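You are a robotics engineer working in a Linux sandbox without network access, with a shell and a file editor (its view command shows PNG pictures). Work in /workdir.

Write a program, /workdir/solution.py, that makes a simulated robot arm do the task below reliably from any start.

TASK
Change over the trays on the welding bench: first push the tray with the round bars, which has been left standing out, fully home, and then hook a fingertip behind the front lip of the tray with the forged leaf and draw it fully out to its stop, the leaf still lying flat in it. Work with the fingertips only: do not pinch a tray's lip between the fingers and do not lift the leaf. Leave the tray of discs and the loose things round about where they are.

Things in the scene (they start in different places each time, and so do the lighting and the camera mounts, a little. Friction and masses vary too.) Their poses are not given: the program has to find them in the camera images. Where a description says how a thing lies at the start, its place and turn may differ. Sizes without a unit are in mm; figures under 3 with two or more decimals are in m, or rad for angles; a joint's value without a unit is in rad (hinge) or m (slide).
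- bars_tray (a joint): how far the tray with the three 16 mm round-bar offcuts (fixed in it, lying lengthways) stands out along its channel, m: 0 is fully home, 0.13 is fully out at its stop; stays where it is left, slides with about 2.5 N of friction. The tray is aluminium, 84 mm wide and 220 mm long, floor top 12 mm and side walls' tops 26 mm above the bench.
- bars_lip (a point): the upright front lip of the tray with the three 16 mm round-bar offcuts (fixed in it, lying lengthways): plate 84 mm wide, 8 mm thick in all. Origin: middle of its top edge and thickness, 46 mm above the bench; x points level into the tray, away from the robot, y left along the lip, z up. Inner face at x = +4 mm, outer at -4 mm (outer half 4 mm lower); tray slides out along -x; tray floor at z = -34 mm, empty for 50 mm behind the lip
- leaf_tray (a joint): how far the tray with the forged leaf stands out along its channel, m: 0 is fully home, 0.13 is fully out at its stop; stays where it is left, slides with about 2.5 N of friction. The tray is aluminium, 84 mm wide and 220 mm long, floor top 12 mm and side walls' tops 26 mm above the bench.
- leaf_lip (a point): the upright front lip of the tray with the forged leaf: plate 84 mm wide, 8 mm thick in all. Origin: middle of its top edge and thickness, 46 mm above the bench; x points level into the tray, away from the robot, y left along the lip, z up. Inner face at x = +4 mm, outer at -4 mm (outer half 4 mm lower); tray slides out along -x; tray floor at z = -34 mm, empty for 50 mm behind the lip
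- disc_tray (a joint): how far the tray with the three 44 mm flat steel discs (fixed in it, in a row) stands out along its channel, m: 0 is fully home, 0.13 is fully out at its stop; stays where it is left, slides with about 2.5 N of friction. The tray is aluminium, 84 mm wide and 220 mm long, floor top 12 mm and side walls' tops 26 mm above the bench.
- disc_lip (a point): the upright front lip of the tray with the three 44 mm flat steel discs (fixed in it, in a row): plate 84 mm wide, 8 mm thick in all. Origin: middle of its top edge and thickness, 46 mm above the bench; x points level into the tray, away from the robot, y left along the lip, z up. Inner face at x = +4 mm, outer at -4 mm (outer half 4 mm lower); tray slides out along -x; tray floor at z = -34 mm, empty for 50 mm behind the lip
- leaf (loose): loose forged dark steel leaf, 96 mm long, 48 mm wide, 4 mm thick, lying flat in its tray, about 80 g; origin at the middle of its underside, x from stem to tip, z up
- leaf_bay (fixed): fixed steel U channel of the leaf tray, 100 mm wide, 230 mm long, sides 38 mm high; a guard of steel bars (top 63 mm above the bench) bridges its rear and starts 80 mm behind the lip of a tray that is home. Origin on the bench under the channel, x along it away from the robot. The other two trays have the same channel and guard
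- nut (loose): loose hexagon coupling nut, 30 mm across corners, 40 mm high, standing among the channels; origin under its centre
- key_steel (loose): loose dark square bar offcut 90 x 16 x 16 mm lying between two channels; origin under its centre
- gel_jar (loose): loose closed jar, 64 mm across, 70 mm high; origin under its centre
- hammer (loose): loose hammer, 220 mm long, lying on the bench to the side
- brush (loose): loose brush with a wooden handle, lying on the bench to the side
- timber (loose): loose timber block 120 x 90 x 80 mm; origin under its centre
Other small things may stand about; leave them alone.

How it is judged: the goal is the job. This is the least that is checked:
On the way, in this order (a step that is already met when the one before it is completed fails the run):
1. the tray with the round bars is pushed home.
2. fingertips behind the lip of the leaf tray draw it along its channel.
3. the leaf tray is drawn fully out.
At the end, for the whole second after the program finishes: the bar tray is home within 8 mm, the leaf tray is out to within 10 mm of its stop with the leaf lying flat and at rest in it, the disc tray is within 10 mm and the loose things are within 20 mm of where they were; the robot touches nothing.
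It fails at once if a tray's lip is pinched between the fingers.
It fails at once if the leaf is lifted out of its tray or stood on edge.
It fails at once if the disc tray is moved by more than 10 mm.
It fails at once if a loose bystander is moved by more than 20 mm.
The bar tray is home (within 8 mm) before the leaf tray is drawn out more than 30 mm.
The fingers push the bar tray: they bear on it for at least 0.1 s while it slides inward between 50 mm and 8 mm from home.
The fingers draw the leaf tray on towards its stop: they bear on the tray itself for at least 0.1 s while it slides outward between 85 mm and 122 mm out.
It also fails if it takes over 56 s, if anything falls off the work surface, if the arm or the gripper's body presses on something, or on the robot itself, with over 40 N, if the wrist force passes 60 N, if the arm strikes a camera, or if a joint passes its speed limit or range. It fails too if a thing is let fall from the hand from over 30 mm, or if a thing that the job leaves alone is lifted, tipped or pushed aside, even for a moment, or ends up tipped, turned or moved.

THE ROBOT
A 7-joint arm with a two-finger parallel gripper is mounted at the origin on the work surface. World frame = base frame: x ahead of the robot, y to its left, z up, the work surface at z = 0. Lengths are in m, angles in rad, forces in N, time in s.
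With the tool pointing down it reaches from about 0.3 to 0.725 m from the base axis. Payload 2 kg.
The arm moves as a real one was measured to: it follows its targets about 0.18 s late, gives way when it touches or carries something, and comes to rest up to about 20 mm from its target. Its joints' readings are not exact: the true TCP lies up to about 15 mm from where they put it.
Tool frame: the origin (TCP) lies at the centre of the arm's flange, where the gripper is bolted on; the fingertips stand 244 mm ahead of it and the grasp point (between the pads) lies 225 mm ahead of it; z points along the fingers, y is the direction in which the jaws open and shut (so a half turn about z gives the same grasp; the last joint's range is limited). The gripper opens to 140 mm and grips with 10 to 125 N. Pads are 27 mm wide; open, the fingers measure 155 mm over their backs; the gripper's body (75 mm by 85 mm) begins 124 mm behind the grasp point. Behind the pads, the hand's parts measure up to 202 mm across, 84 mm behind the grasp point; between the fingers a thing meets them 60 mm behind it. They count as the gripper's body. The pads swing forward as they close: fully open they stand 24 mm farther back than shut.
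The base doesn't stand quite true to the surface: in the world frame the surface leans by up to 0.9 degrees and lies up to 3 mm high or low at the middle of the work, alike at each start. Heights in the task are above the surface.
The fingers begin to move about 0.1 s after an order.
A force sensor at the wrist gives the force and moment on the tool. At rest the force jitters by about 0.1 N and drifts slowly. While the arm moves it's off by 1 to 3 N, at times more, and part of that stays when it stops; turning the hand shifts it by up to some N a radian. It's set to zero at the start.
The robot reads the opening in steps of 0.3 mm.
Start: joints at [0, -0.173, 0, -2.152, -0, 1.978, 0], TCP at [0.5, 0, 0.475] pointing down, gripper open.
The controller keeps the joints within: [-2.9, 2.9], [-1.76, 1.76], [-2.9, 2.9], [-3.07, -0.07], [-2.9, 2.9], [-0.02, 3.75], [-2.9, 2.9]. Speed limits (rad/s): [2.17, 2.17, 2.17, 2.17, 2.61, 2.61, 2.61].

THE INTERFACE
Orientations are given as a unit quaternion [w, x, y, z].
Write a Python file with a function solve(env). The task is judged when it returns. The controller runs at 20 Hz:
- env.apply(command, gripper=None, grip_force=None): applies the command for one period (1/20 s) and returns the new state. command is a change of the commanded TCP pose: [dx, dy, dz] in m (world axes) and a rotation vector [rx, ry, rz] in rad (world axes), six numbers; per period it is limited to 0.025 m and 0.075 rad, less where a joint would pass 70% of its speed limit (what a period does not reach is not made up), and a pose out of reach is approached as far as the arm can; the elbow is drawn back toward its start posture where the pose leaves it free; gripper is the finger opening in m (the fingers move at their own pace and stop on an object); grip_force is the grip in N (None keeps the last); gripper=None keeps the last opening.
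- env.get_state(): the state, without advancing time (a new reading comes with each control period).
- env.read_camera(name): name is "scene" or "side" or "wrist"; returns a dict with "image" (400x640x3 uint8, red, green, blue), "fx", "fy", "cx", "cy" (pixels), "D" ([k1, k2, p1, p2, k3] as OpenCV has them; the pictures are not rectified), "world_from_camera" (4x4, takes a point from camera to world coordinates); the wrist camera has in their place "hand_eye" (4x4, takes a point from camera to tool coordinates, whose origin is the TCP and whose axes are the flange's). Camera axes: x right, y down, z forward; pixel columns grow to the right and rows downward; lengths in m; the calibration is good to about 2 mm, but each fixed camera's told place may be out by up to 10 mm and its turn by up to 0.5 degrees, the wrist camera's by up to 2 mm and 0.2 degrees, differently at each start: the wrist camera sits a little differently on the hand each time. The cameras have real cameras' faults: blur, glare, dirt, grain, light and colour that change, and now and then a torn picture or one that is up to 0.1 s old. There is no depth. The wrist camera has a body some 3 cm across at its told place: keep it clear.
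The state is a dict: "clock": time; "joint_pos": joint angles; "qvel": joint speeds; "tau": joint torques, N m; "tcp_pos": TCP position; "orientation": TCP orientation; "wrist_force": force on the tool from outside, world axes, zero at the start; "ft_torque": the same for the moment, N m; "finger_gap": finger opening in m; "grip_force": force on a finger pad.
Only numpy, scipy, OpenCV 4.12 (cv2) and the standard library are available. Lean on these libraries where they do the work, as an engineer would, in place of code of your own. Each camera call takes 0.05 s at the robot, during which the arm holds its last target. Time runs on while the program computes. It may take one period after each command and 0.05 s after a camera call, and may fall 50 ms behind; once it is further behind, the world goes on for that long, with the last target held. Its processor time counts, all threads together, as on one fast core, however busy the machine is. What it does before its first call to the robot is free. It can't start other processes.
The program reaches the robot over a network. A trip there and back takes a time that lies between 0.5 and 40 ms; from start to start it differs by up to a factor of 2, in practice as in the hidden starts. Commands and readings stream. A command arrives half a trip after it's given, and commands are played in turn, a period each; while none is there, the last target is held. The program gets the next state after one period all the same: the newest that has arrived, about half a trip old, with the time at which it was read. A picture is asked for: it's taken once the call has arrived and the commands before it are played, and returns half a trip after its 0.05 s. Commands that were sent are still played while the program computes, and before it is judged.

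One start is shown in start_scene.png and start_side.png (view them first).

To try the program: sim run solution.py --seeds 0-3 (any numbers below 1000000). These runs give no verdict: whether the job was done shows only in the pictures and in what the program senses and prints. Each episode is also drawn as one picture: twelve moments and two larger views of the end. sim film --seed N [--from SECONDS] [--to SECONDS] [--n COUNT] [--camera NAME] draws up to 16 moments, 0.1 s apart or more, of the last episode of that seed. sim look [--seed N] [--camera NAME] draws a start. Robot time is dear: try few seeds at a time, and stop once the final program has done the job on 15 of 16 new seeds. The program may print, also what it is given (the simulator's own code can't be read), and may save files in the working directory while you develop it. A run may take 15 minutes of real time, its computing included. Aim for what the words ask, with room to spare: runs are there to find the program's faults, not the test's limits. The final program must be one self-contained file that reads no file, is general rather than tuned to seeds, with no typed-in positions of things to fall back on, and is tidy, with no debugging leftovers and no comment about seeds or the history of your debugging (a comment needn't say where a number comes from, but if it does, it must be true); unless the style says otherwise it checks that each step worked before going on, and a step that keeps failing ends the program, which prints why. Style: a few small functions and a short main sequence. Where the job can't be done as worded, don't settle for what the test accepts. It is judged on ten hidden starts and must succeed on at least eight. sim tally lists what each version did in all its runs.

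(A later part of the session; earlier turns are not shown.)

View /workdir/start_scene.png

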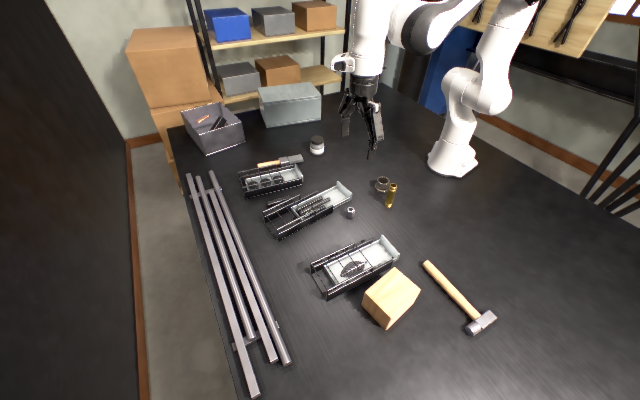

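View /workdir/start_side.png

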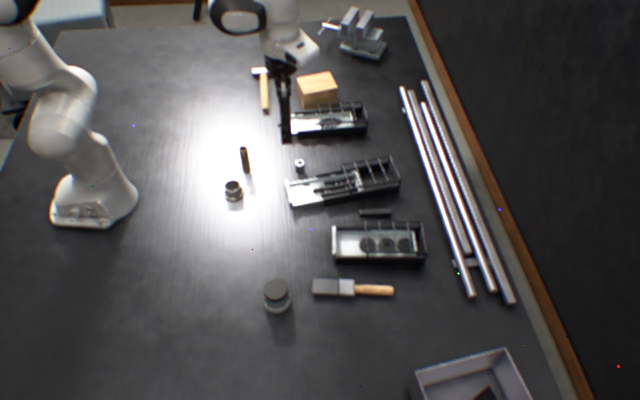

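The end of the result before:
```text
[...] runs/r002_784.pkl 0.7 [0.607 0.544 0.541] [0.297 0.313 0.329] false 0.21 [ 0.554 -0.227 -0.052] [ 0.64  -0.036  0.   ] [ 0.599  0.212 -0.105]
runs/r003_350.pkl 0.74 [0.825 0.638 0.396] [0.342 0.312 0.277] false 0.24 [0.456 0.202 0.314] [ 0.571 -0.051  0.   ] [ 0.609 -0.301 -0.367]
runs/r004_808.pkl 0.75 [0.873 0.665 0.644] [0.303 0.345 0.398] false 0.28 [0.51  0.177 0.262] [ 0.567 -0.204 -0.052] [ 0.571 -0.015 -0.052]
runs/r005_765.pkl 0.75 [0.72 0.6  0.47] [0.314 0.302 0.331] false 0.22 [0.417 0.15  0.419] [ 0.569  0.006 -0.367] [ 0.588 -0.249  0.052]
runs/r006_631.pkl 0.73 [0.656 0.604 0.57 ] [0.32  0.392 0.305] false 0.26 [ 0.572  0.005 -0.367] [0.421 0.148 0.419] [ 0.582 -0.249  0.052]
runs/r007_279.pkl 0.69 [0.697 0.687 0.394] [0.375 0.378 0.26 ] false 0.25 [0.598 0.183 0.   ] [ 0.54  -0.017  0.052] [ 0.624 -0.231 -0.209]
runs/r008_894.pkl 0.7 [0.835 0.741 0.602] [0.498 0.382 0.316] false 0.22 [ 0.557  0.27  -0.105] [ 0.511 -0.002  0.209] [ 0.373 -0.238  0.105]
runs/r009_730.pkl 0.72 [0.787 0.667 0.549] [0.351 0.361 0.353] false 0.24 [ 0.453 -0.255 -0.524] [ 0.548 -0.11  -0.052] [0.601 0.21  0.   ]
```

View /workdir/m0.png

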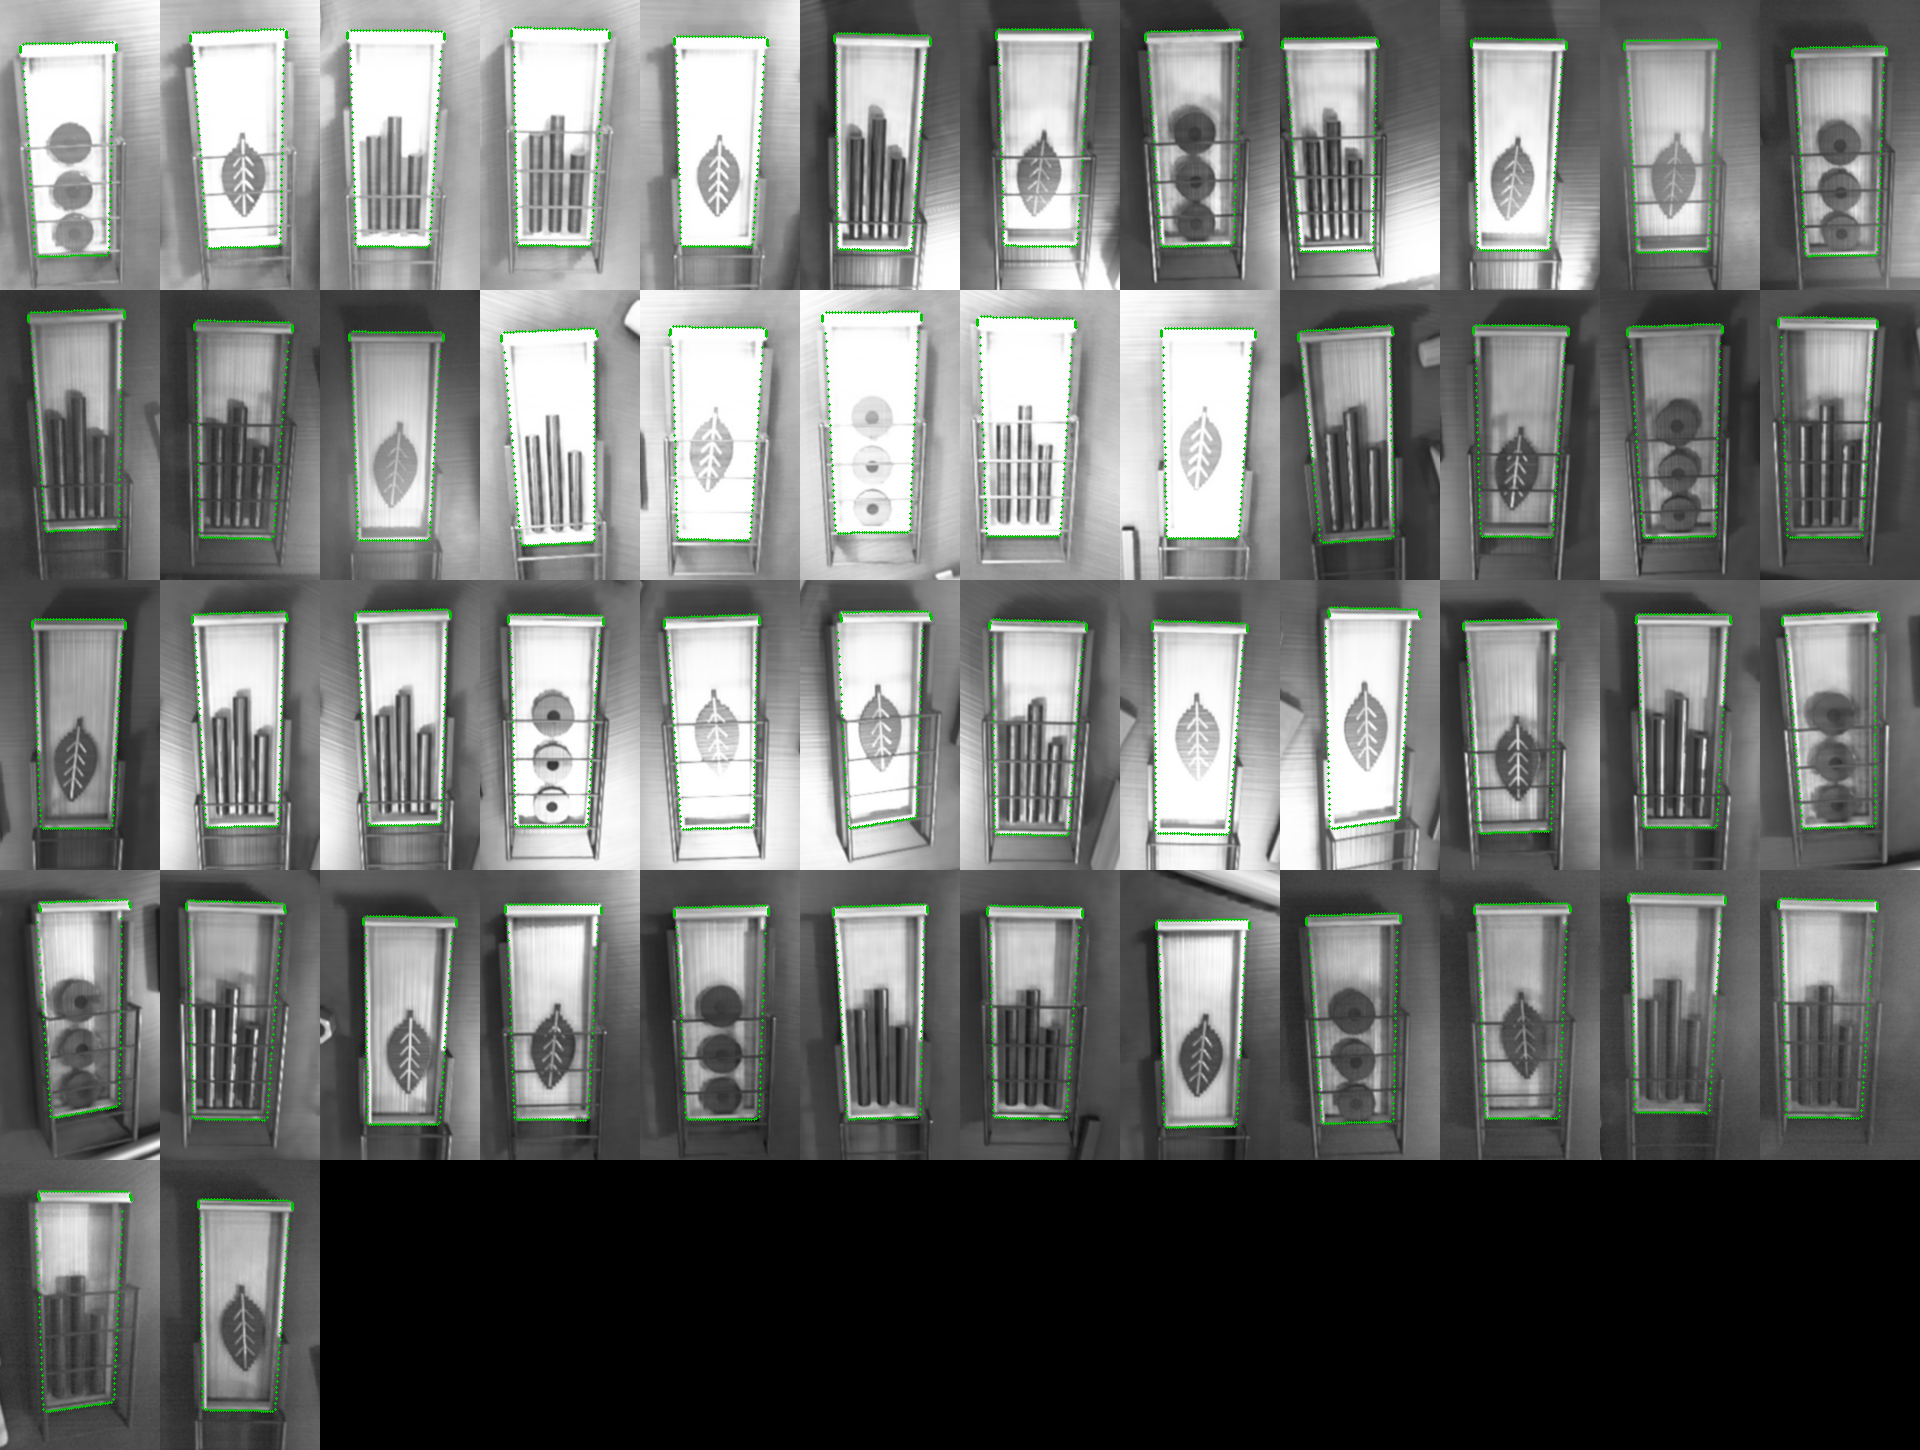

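```bash
cd /workdir; cat solution.py; sim run solution.py --seeds 2000-2003
```

```text
"""Push the bar tray home, then hook the leaf tray and draw it out to its stop.

The trays are found and told apart with the wrist camera, so that the errors of the
joint readings largely cancel. They are moved with the shut fingertips until the wrist
feels the stop, and each result is checked with the camera.

A tray's pose is [x, y, z, yaw]: the point of the bench under its lip's origin, and the
heading of its channel. Tray coordinates: x into the tray, y left, z above the bench.
"""
from collections import deque, namedtuple
from itertools import permutations

import cv2
import numpy as np
from scipy.ndimage import map_coordinates
from scipy.optimize import minimize
from scipy.spatial.transform import Rotation

# Tray and channel, in tray coordinates (m).
LIP_HALF, LIP_TOP, LIP_OUTER_TOP = 0.004, 0.046, 0.042
HALF_WIDTH, WALL_TOP, REAR = 0.042, 0.026, 0.218
STROKE = 0.13
GUARD_Z, GUARD_FIRST, GUARD_PITCH = 0.061, 0.080, 0.0375   # cross-bars, tray home
LOAD_BLUR = 4.5                                            # mm, evens out highlights

# Hand and motion.
PERIOD = 0.05
FINGER_LENGTH, PAD_HALF, OPEN, SHUT, GRIP = 0.244, 0.0135, 0.14, 0.0, 20.0
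TRAVEL_Z, HOVER_Z, WORK_Z = 0.13, 0.08, 0.028              # fingertip heights
CLEARANCE = 0.017                                          # pad to lip when lowering
BUMP_FORCE, STOP_FORCE = 7.0, 11.0
TOLERANCE = 0.005                                          # of a tray at its stop
TRIES, LAST_TRY_AT = 3, 41.5                               # a try takes up to 14 s of the 56

# The part of the wrist picture that the open hand covers, with a margin (pixels).
HAND_OUTLINE = np.array([(52, 400), (84, 272), (140, 270), (144, 246), (186, 246),
                         (218, 214), (244, 214), (244, 276), (226, 298), (252, 328),
                         (290, 326), (326, 346), (466, 346), (486, 326), (508, 310),
                         (460, 272), (460, 214), (490, 214), (562, 260), (640, 268),
                         (640, 400)], np.int32)

DOWN = Rotation.from_rotvec([np.pi, 0, 0])
Sighting = namedtuple("Sighting", "view pose")


class Failure(Exception):
    """A step that cannot be done; the message says why."""


# ---------------------------------------------------------------- seeing

def tray_frame(pose):
    frame = np.eye(4)
    frame[:3, :3] = Rotation.from_rotvec([0, 0, pose[3]]).as_matrix()
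    frame[:3, 3] = pose[:3]
    return frame


def to_world(pose, point):
    return (tray_frame(pose) @ [*point, 1])[:3]


def tool_frame(state):
    frame = np.eye(4)
    frame[:3, :3] = Rotation.from_quat(np.roll(state["orientation"], -1)).as_matrix()
    frame[:3, 3] = state["tcp_pos"]
    return frame


class View:
    """A wrist picture as undistorted log brightness, and its projection matrix."""

    def __init__(self, shots, state):
        shot = shots[0]
        K = np.array([[shot["fx"], 0, shot["cx"]], [0, shot["fy"], shot["cy"]], [0, 0, 1]])
        grey = np.median([cv2.cvtColor(s["image"], cv2.COLOR_RGB2GRAY) for s in shots], axis=0)
        light = np.log(cv2.GaussianBlur(grey.astype(np.float32), (0, 0), 0.7) + 15)
        light[cv2.fillPoly(np.zeros(light.shape, np.uint8), [HAND_OUTLINE], 1) > 0] = np.nan
        maps = cv2.initUndistortRectifyMap(K, np.asarray(shot["D"]), None, K,
                                           light.shape[::-1], cv2.CV_32FC1)
        self.light = cv2.remap(light, *maps, cv2.INTER_LINEAR, borderValue=np.nan)
        self.P = K @ np.linalg.inv(tool_frame(state) @ shot["hand_eye"])[:3]

    def sample(self, pose, points):
        """Log brightness at points in tray coordinates; NaN where they are hidden."""
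        M = self.P @ tray_frame(pose)
        u, v, w = (points @ M[:, :3].T + M[:, 3]).T
        return map_coordinates(self.light, [v / w, u / w], order=1, cval=np.nan)

    def plan(self, pose, z, x_range, y_range, cell):
        """The level plane z seen from above: rows along the pose's x, columns along y."""
        grid = np.array([[0, cell, x_range[0]], [cell, 0, y_range[0]], [0, 0, z], [0, 0, 1]])
        size = [round((hi - lo) / cell) + 1 for lo, hi in (y_range, x_range)]
        return cv2.warpPerspective(self.light, self.P @ tray_frame(pose) @ grid, size,
                                   flags=cv2.INTER_LINEAR | cv2.WARP_INVERSE_MAP,
                                   borderValue=np.nan)


def edge_strength(step):
    """A step in log brightness, saturated so that no single edge outweighs the rest."""
    return np.tanh(step / 0.35)


def rectangle_scores(view, yaw, x_range, y_range, cell):
    """For each cell of a turned grid, how well a tray with its front edge there is outlined."""
    half, length = round(HALF_WIDTH / cell), round((REAR + LIP_HALF) / cell)
    lips, walls = (view.plan([0, 0, 0, yaw], z, x_range, y_range, cell)
                   for z in (LIP_OUTER_TOP, WALL_TOP))

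    def mean_step(plan, axis, size):
        step = edge_strength(np.roll(plan, -1, axis) - np.roll(plan, 1, axis))
        return cv2.blur(cv2.patchNaNs(step, 0), size)

    across = (2 * half - 1, 1)
    sides = np.roll(mean_step(walls, 1, (1, length)), -(length // 2), 0)
    edges = [mean_step(lips, 0, across), np.roll(-mean_step(walls, 0, across), -length, 0),
             np.roll(sides, half, 1), np.roll(-sides, -half, 1)]
    edges = [cv2.dilate(e, np.ones((2, 2))) for e in edges]
    return (0.7 * np.mean(edges, axis=0) + 0.3 * np.min(edges, axis=0))[:-length]


def find_trays(views):
    """Rough poses of the three best bright tray-sized rectangles within reach."""
    cell, x_range, y_range = 0.003, (0.18, 0.99), (-0.66, 0.66)
    found = []
    for yaw in np.radians(np.arange(-42, 43, 3)):
        scores = np.array([rectangle_scores(v, yaw, x_range, y_range, cell) for v in views])
        best = scores.max(axis=0)
        peaks = (best == cv2.dilate(best, np.ones((9, 9)))) & (best > 0.2)
        for row, col in np.argwhere(peaks):
            lip = to_world([0, 0, 0, yaw], [x_range[0] + row * cell + LIP_HALF,
                                            y_range[0] + col * cell, 0])
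            # The views disagree by some mm, so each gives its best score nearby.
            nearby = scores[:, max(row - 3, 0):row + 4, max(col - 3, 0):col + 4].max(axis=(1, 2))
            if 0.3 < np.hypot(*lip[:2]) < 0.725:
                found.append((np.sort(nearby)[-2:].mean(), np.array([*lip, yaw])))
    trays = []
    for _, pose in sorted(found, key=lambda f: -f[0]):
        middle = [*to_world(pose, [REAR / 2, 0, 0]), 1]
        if all(abs(np.linalg.solve(tray_frame(t), middle)[1]) > 2 * HALF_WIDTH for t in trays):
            trays.append(pose)
    return trays[:3]


def tray_outline():
    """Points on the front, the rear, both sides and both lip ends; their inward normals."""
    w = HALF_WIDTH - 0.003
    edges = [((-LIP_HALF, -w, LIP_OUTER_TOP), (-LIP_HALF, w, LIP_OUTER_TOP), (1, 0, 0)),
             ((REAR, -w, WALL_TOP), (REAR, w, WALL_TOP), (-1, 0, 0))]
    for side in (-1, 1):
        y, inward = side * HALF_WIDTH, (0, -side, 0)
        edges += [((0.012, y, WALL_TOP), (REAR - 0.003, y, WALL_TOP), inward),
                  ((-0.002, y, LIP_OUTER_TOP), (0.003, y, LIP_TOP), inward)]
    return (np.vstack([np.linspace(a, b, 30) for a, b, _ in edges]),
            np.repeat([n for _, _, n in edges], 30, axis=0))


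def fit_tray(view, guess):
    """Fit the tray's outline to one view. Returns the pose and its six edges' strengths."""
    points, normals = tray_outline()
    unit = np.array([0.004, 0.004, 0.008, 0.025])

    def strengths(pose, reach):
        pairs = np.vstack([points + reach * normals, points - reach * normals])
        inside, outside = view.sample(pose, pairs).reshape(2, 6, -1)
        return np.nan_to_num(edge_strength(inside - outside)).mean(axis=1)

    def cost(change, reach):
        return 0.003 * change @ change - strengths(guess + change * unit, reach).mean()

    shifts = [np.array([i, j, 0, 0.0]) for i in range(-3, 4) for j in range(-3, 4)]
    change = min(shifts, key=lambda c: cost(c, 0.004))
    for reach, spread in ((0.004, 1.0), (0.002, 0.4), (0.001, 0.2)):
        simplex = change + spread * np.vstack([np.zeros(4), np.eye(4)])
        change = minimize(cost, change, args=(reach,), method="Nelder-Mead",
                          options={"initial_simplex": simplex, "xatol": 0.05, "fatol": 0.002}).x
    pose = guess + change * unit
    return pose, strengths(pose, 0.002)


def load_shapes():
    """Outlines of the three loads, 1 mm a pixel: rows x = 66..206, columns y = -28..28."""
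    x, y = np.mgrid[66:207, -28:29]
    bars = sum((x > start) & (x < 205) & (abs(y - mid) < 8)
               for start, mid in ((92, -22), (72, 0), (112, 22)))
    discs = sum(np.hypot(x - mid, y) < 22 for mid in (90, 142, 193))
    blade = 24 * np.sin(np.pi * np.clip((x - 106) / 88, 0, 1)) ** 0.8
    leaf = (abs(y) < blade) | ((abs(y) < 3) & (x > 98) & (x < 110))
    return {name: cv2.GaussianBlur(shape.astype(np.float32), (0, 0), LOAD_BLUR)
            for name, shape in (("bars", bars), ("leaf", leaf), ("discs", discs))}


def load_scores(view, pose):
    """How well each load's dark shape correlates with the tray's floor; None if hidden."""
    floor = view.plan(pose, 0.018, (0.016, 0.220), (-0.036, 0.036), 0.001)
    if np.isnan(floor).mean() > 0.1:
        return None
    floor = cv2.GaussianBlur(np.nan_to_num(floor, nan=np.nanmedian(floor)), (0, 0), LOAD_BLUR)
    scores = {}
    for name, shape in load_shapes().items():
        match = cv2.matchTemplate(-floor, shape, cv2.TM_CCOEFF_NORMED)
        # The leaf is loose; the other loads are fixed in their trays.
        scores[name] = (match if name == "leaf" else match[47:54, 5:12]).max()
    return scores


def name_trays(sightings, survey):
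    """Share out the names bars, leaf and discs; every view that shows a load has a say."""
    scores = []
    for view, pose in sightings:
        votes = [load_scores(view, pose)]
        votes += [load_scores(v, fit_tray(v, pose)[0]) for v in survey]
        votes = [v for v in votes if v]
        scores.append({name: np.mean([v[name] for v in votes]) for name in votes[0]})
    ranked = sorted((sum(s[name] for s, name in zip(scores, names)), names)
                    for names in permutations(scores[0]))
    if ranked[-1][0] - ranked[-2][0] < 0.1:
        raise Failure("the trays' loads cannot be told apart")
    return dict(zip(ranked[-1][1], sightings))


def guard_match(sighting, outs):
    """For each way out, how well the guard's five cross-bars show where they belong.

    The first bar, with a gap before it, tells the true match from one a pitch away.
    """
    cell, start = 0.001, 0.02
    plan = sighting.view.plan(sighting.pose, GUARD_Z, (start, 0.38), (-0.036, 0.036), cell)
    plan = cv2.filter2D(plan, -1, np.ones((1, 9)) / 9)
    ahead, behind = plan - np.roll(plan, 4, 0), plan - np.roll(plan, -4, 0)
    ridge = np.where(ahead * behind <= 0, 0, np.minimum(abs(ahead), abs(behind)))
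    profile = np.tanh(np.nan_to_num(ridge) / 0.1).mean(axis=1)
    bars = outs[:, None] + GUARD_FIRST + GUARD_PITCH * np.arange(-1, 5)
    return np.interp(bars, start + cell * np.arange(len(profile)), profile) @ [-1, 2, 1, 1, 1, 1]


def stands_out(before, after, felt_stop=None):
    """How far a tray is out after a move, from its place under the guard in both views.

    Glare can hide the first cross-bar; a stop that the wrist felt then settles the pitch.
    """
    pushed_in = np.linalg.solve(tray_frame(before.pose), [*after.pose[:3], 1])[0]
    outs = np.arange(-0.01, STROKE + 0.01, 0.001)
    outs = outs[abs(outs + pushed_in - STROKE / 2) < STROKE / 2 + 0.01]
    if not outs.size:
        raise Failure("the tray seems to have moved farther than it can")
    match = guard_match(after, outs) + guard_match(before, outs + pushed_in)
    if felt_stop is not None:
        match += abs(outs - felt_stop) < GUARD_PITCH / 2
    return outs[match.argmax()]


# ---------------------------------------------------------------- moving

class Arm:
    """Moves the fingertips (the point they reach when shut), trimming out the arm's sag."""

    def __init__(self, env):
        self.env, self.state = env, env.get_state()
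        self.goal, self.turn = self.tip(), Rotation.from_matrix(tool_frame(self.state)[:3, :3])
        self.sent = np.array(self.state["tcp_pos"])
        self.trim = np.zeros(3)
        self.opening = OPEN

    def tip(self):
        return (tool_frame(self.state) @ [0, 0, FINGER_LENGTH, 1])[:3]

    def step(self, goal, turn, trim_axes=np.zeros((3, 3))):
        self.trim = np.clip(self.trim + 0.12 * trim_axes @ (self.goal - self.tip()), -0.025, 0.025)
        tcp = goal + self.trim - turn.apply([0, 0, FINGER_LENGTH])
        command = [*(tcp - self.sent), *(turn * self.turn.inv()).as_rotvec()]
        self.state = self.env.apply(command, gripper=self.opening, grip_force=GRIP)
        self.goal, self.turn, self.sent = goal, turn, tcp

    def move(self, goal, turn=None, speed=0.22):
        """A smooth straight move through free space."""
        start, first = self.goal, self.turn
        rotation = np.zeros(3) if turn is None else (turn * first.inv()).as_rotvec()
        seconds = max(np.linalg.norm(goal - start) / speed, np.linalg.norm(rotation) / 0.6, 0.4)
        for t in np.linspace(0, 1, int(seconds / PERIOD) + 2)[1:]:
            share = t * t * (3 - 2 * t)
            self.step(start + share * (goal - start), Rotation.from_rotvec(share * rotation) * first)

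    def rest(self):
        """Wait until the arm has caught up and is still."""
        for i in range(16):
            self.step(self.goal, self.turn)
            if i >= 6 and np.abs(self.state["qvel"]).max() < 0.012:
                break

    def home_in(self):
        """Trim until the fingertips are at their goal."""
        for i in range(30):
            self.step(self.goal, self.turn, np.eye(3) * (i >= 4))
            if i >= 4 and np.linalg.norm(self.goal - self.tip()) < 0.002:
                break
        if np.linalg.norm(self.goal - self.tip()) > 0.008:
            raise Failure("the fingertips do not reach their place")

    def feel(self, way, distance, speed, limit):
        """Move along a unit vector, holding the line. True if stopped by over limit N."""
        start, zero = self.goal, np.array(self.state["wrist_force"])
        forces = deque(maxlen=2)
        for t in np.arange(PERIOD, distance / speed + 8 * PERIOD, PERIOD):
            self.step(start + way * min(speed * t, distance), self.turn, np.eye(3) - np.outer(way, way))
            forces.append(zero - self.state["wrist_force"])
            force = np.mean(forces, axis=0)
            if force @ way > limit or np.linalg.norm(force) > 2 * limit:
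                return True
        return False

    def look(self):
        self.rest()
        shots = [self.env.read_camera("wrist") for _ in range(3)]
        self.state = self.env.get_state()
        return View(shots, self.state)


# ---------------------------------------------------------------- the job

def survey(arm):
    """Pictures of the bench from the start pose and from a loop over the working area."""
    views = [arm.look()]
    for x, y in ((0.57, -0.27), (0.63, -0.14), (0.63, 0.02), (0.63, 0.17), (0.57, 0.29)):
        arm.move(np.array([x, y, 0.27]), DOWN)
        views.append(arm.look())
    return views


def inspect(arm, guess):
    """Measure a tray from above its lip, leaning to either side if glare hides an edge."""
    tries = []
    for lean in (0, 0.28, -0.28):
        swing = Rotation.from_euler("xz", [lean, guess[3]])
        arm.move(guess[:3] + swing.apply([0.12, 0.015, 0.18]),
                 swing * Rotation.from_rotvec([0, -0.17, 0]) * DOWN)
        view = arm.look()
        pose, edges = fit_tray(view, guess)
        if edges[:2].min() > 0.3 and edges.mean() > 0.55:
            return Sighting(view, pose)
        tries.append((edges.mean(), Sighting(view, pose)))
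    clarity, best = max(tries, key=lambda t: t[0])
    if clarity < 0.45:
        raise Failure(f"no tray can be made out at {guess[:2].round(3)}")
    return best


def slide(arm, pose, sense):
    """Lower the shut fingertips by the lip and take the tray in (+1) or out (-1) to its stop.

    Returns the pose at which the tray should now stand, and whether a stop was felt.
    """
    up, way = np.array([0, 0, 1.0]), sense * tray_frame(pose)[:3, 0]
    reach = LIP_HALF + PAD_HALF
    arm.opening = SHUT
    spot = pose[:3] - way * (reach + CLEARANCE)
    arm.move(spot + up * TRAVEL_Z, Rotation.from_rotvec(up * pose[3]) * DOWN)
    arm.move(spot + up * HOVER_Z)
    arm.home_in()
    if arm.state["finger_gap"] > 0.005:
        raise Failure("the fingers do not shut")
    travel, stopped = 0.0, False
    bumped = arm.feel(-up, HOVER_Z - WORK_Z, 0.06, BUMP_FORCE)
    if bumped or arm.tip()[2] - pose[2] > WORK_Z + 0.01:
        print("The fingertips did not get down beside the lip.")
    else:
        stopped = arm.feel(way, CLEARANCE + STROKE + 0.05, 0.045, STOP_FORCE)
        travel = max(0.0, (arm.tip() - pose[:3]) @ way + reach)
        arm.move(arm.goal + way * ((arm.tip() - arm.goal) @ way - CLEARANCE), speed=0.06)
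        arm.rest()
    arm.move(arm.goal + up * (TRAVEL_Z - WORK_Z), speed=0.15)
    arm.opening = OPEN
    return pose + [*(way * travel), 0], stopped


def take_to_stop(arm, name, first, target):
    """Slide a tray until the camera shows it at the target (0: home, STROKE: fully out)."""
    latest = first
    for _ in range(TRIES):
        if arm.state["clock"] > LAST_TRY_AT:
            raise Failure(f"no time is left to move the {name} tray")
        expected, stopped = slide(arm, latest.pose, -1 if target else 1)
        latest = inspect(arm, expected)
        out = stands_out(first, latest, target if stopped else None)
        print(f"The {name} tray stands {out * 1000:.0f} mm out.")
        if abs(out - target) < TOLERANCE:
            return latest
    raise Failure(f"the {name} tray does not reach its stop")


def solve(env):
    arm = Arm(env)
    try:
        views = survey(arm)
        guesses = sorted(find_trays(views), key=lambda pose: -pose[1])
        if len(guesses) < 3:
            raise Failure(f"only {len(guesses)} of the three trays were found")
        trays = name_trays([inspect(arm, guess) for guess in guesses], views)
        take_to_stop(arm, "bar", trays["bars"], 0.0)
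        loads = load_scores(*take_to_stop(arm, "leaf", trays["leaf"], STROKE))
        if not loads or max(loads, key=loads.get) != "leaf":
            raise Failure("the leaf cannot be seen lying in its tray")
        print("Done.")
    except Failure as failure:
        arm.move(np.array([*arm.goal[:2], max(arm.goal[2], TRAVEL_Z)]))
        arm.rest()
        print(f"Stopped: {failure}.")
seed 2000: ran (39.01 s, 1.0 s of it while the program computed)
  peaks (forces smoothed over 0.04 s; joint_speed as a share of its limit): {'wrist_N': 16.05, 'joint_speed': 0.59}
  printed:
    The bar tray stands 1 mm out.
    The leaf tray stands 132 mm out.
    Done.
seed 2001: ran (41.43 s, 1.07 s of it while the program computed)
  peaks (forces smoothed over 0.04 s; joint_speed as a share of its limit): {'wrist_N': 16.79, 'joint_speed': 0.44}
  printed:
    The bar tray stands -1 mm out.
    The leaf tray stands 131 mm out.
    Done.
seed 2002: ran (39.39 s, 1.05 s of it while the program computed)
  peaks (forces smoothed over 0.04 s; joint_speed as a share of its limit): {'wrist_N': 16.28, 'joint_speed': 0.45}
  printed:
    The bar tray stands -0 mm out.
    The leaf tray stands 131 mm out.
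    Done.
seed 2003: ran (41.69 s, 1.06 s of it while the program computed)
  peaks (forces smoothed over 0.04 s; joint_speed as a share of its limit): {'wrist_N': 15.07, 'joint_speed': 0.38}
  printed:
    The bar tray stands -0 mm out.
    The leaf tray stands 132 mm out.
    Done.
seed 2000 drawn, picture: /workdir/pics/film_21_2000.png
seed 2001 drawn, picture: /workdir/pics/film_21_2001.png
seed 2002 drawn, picture: /workdir/pics/film_21_2002.png
seed 2003 drawn, picture: /workdir/pics/film_21_2003.png
4 run
```

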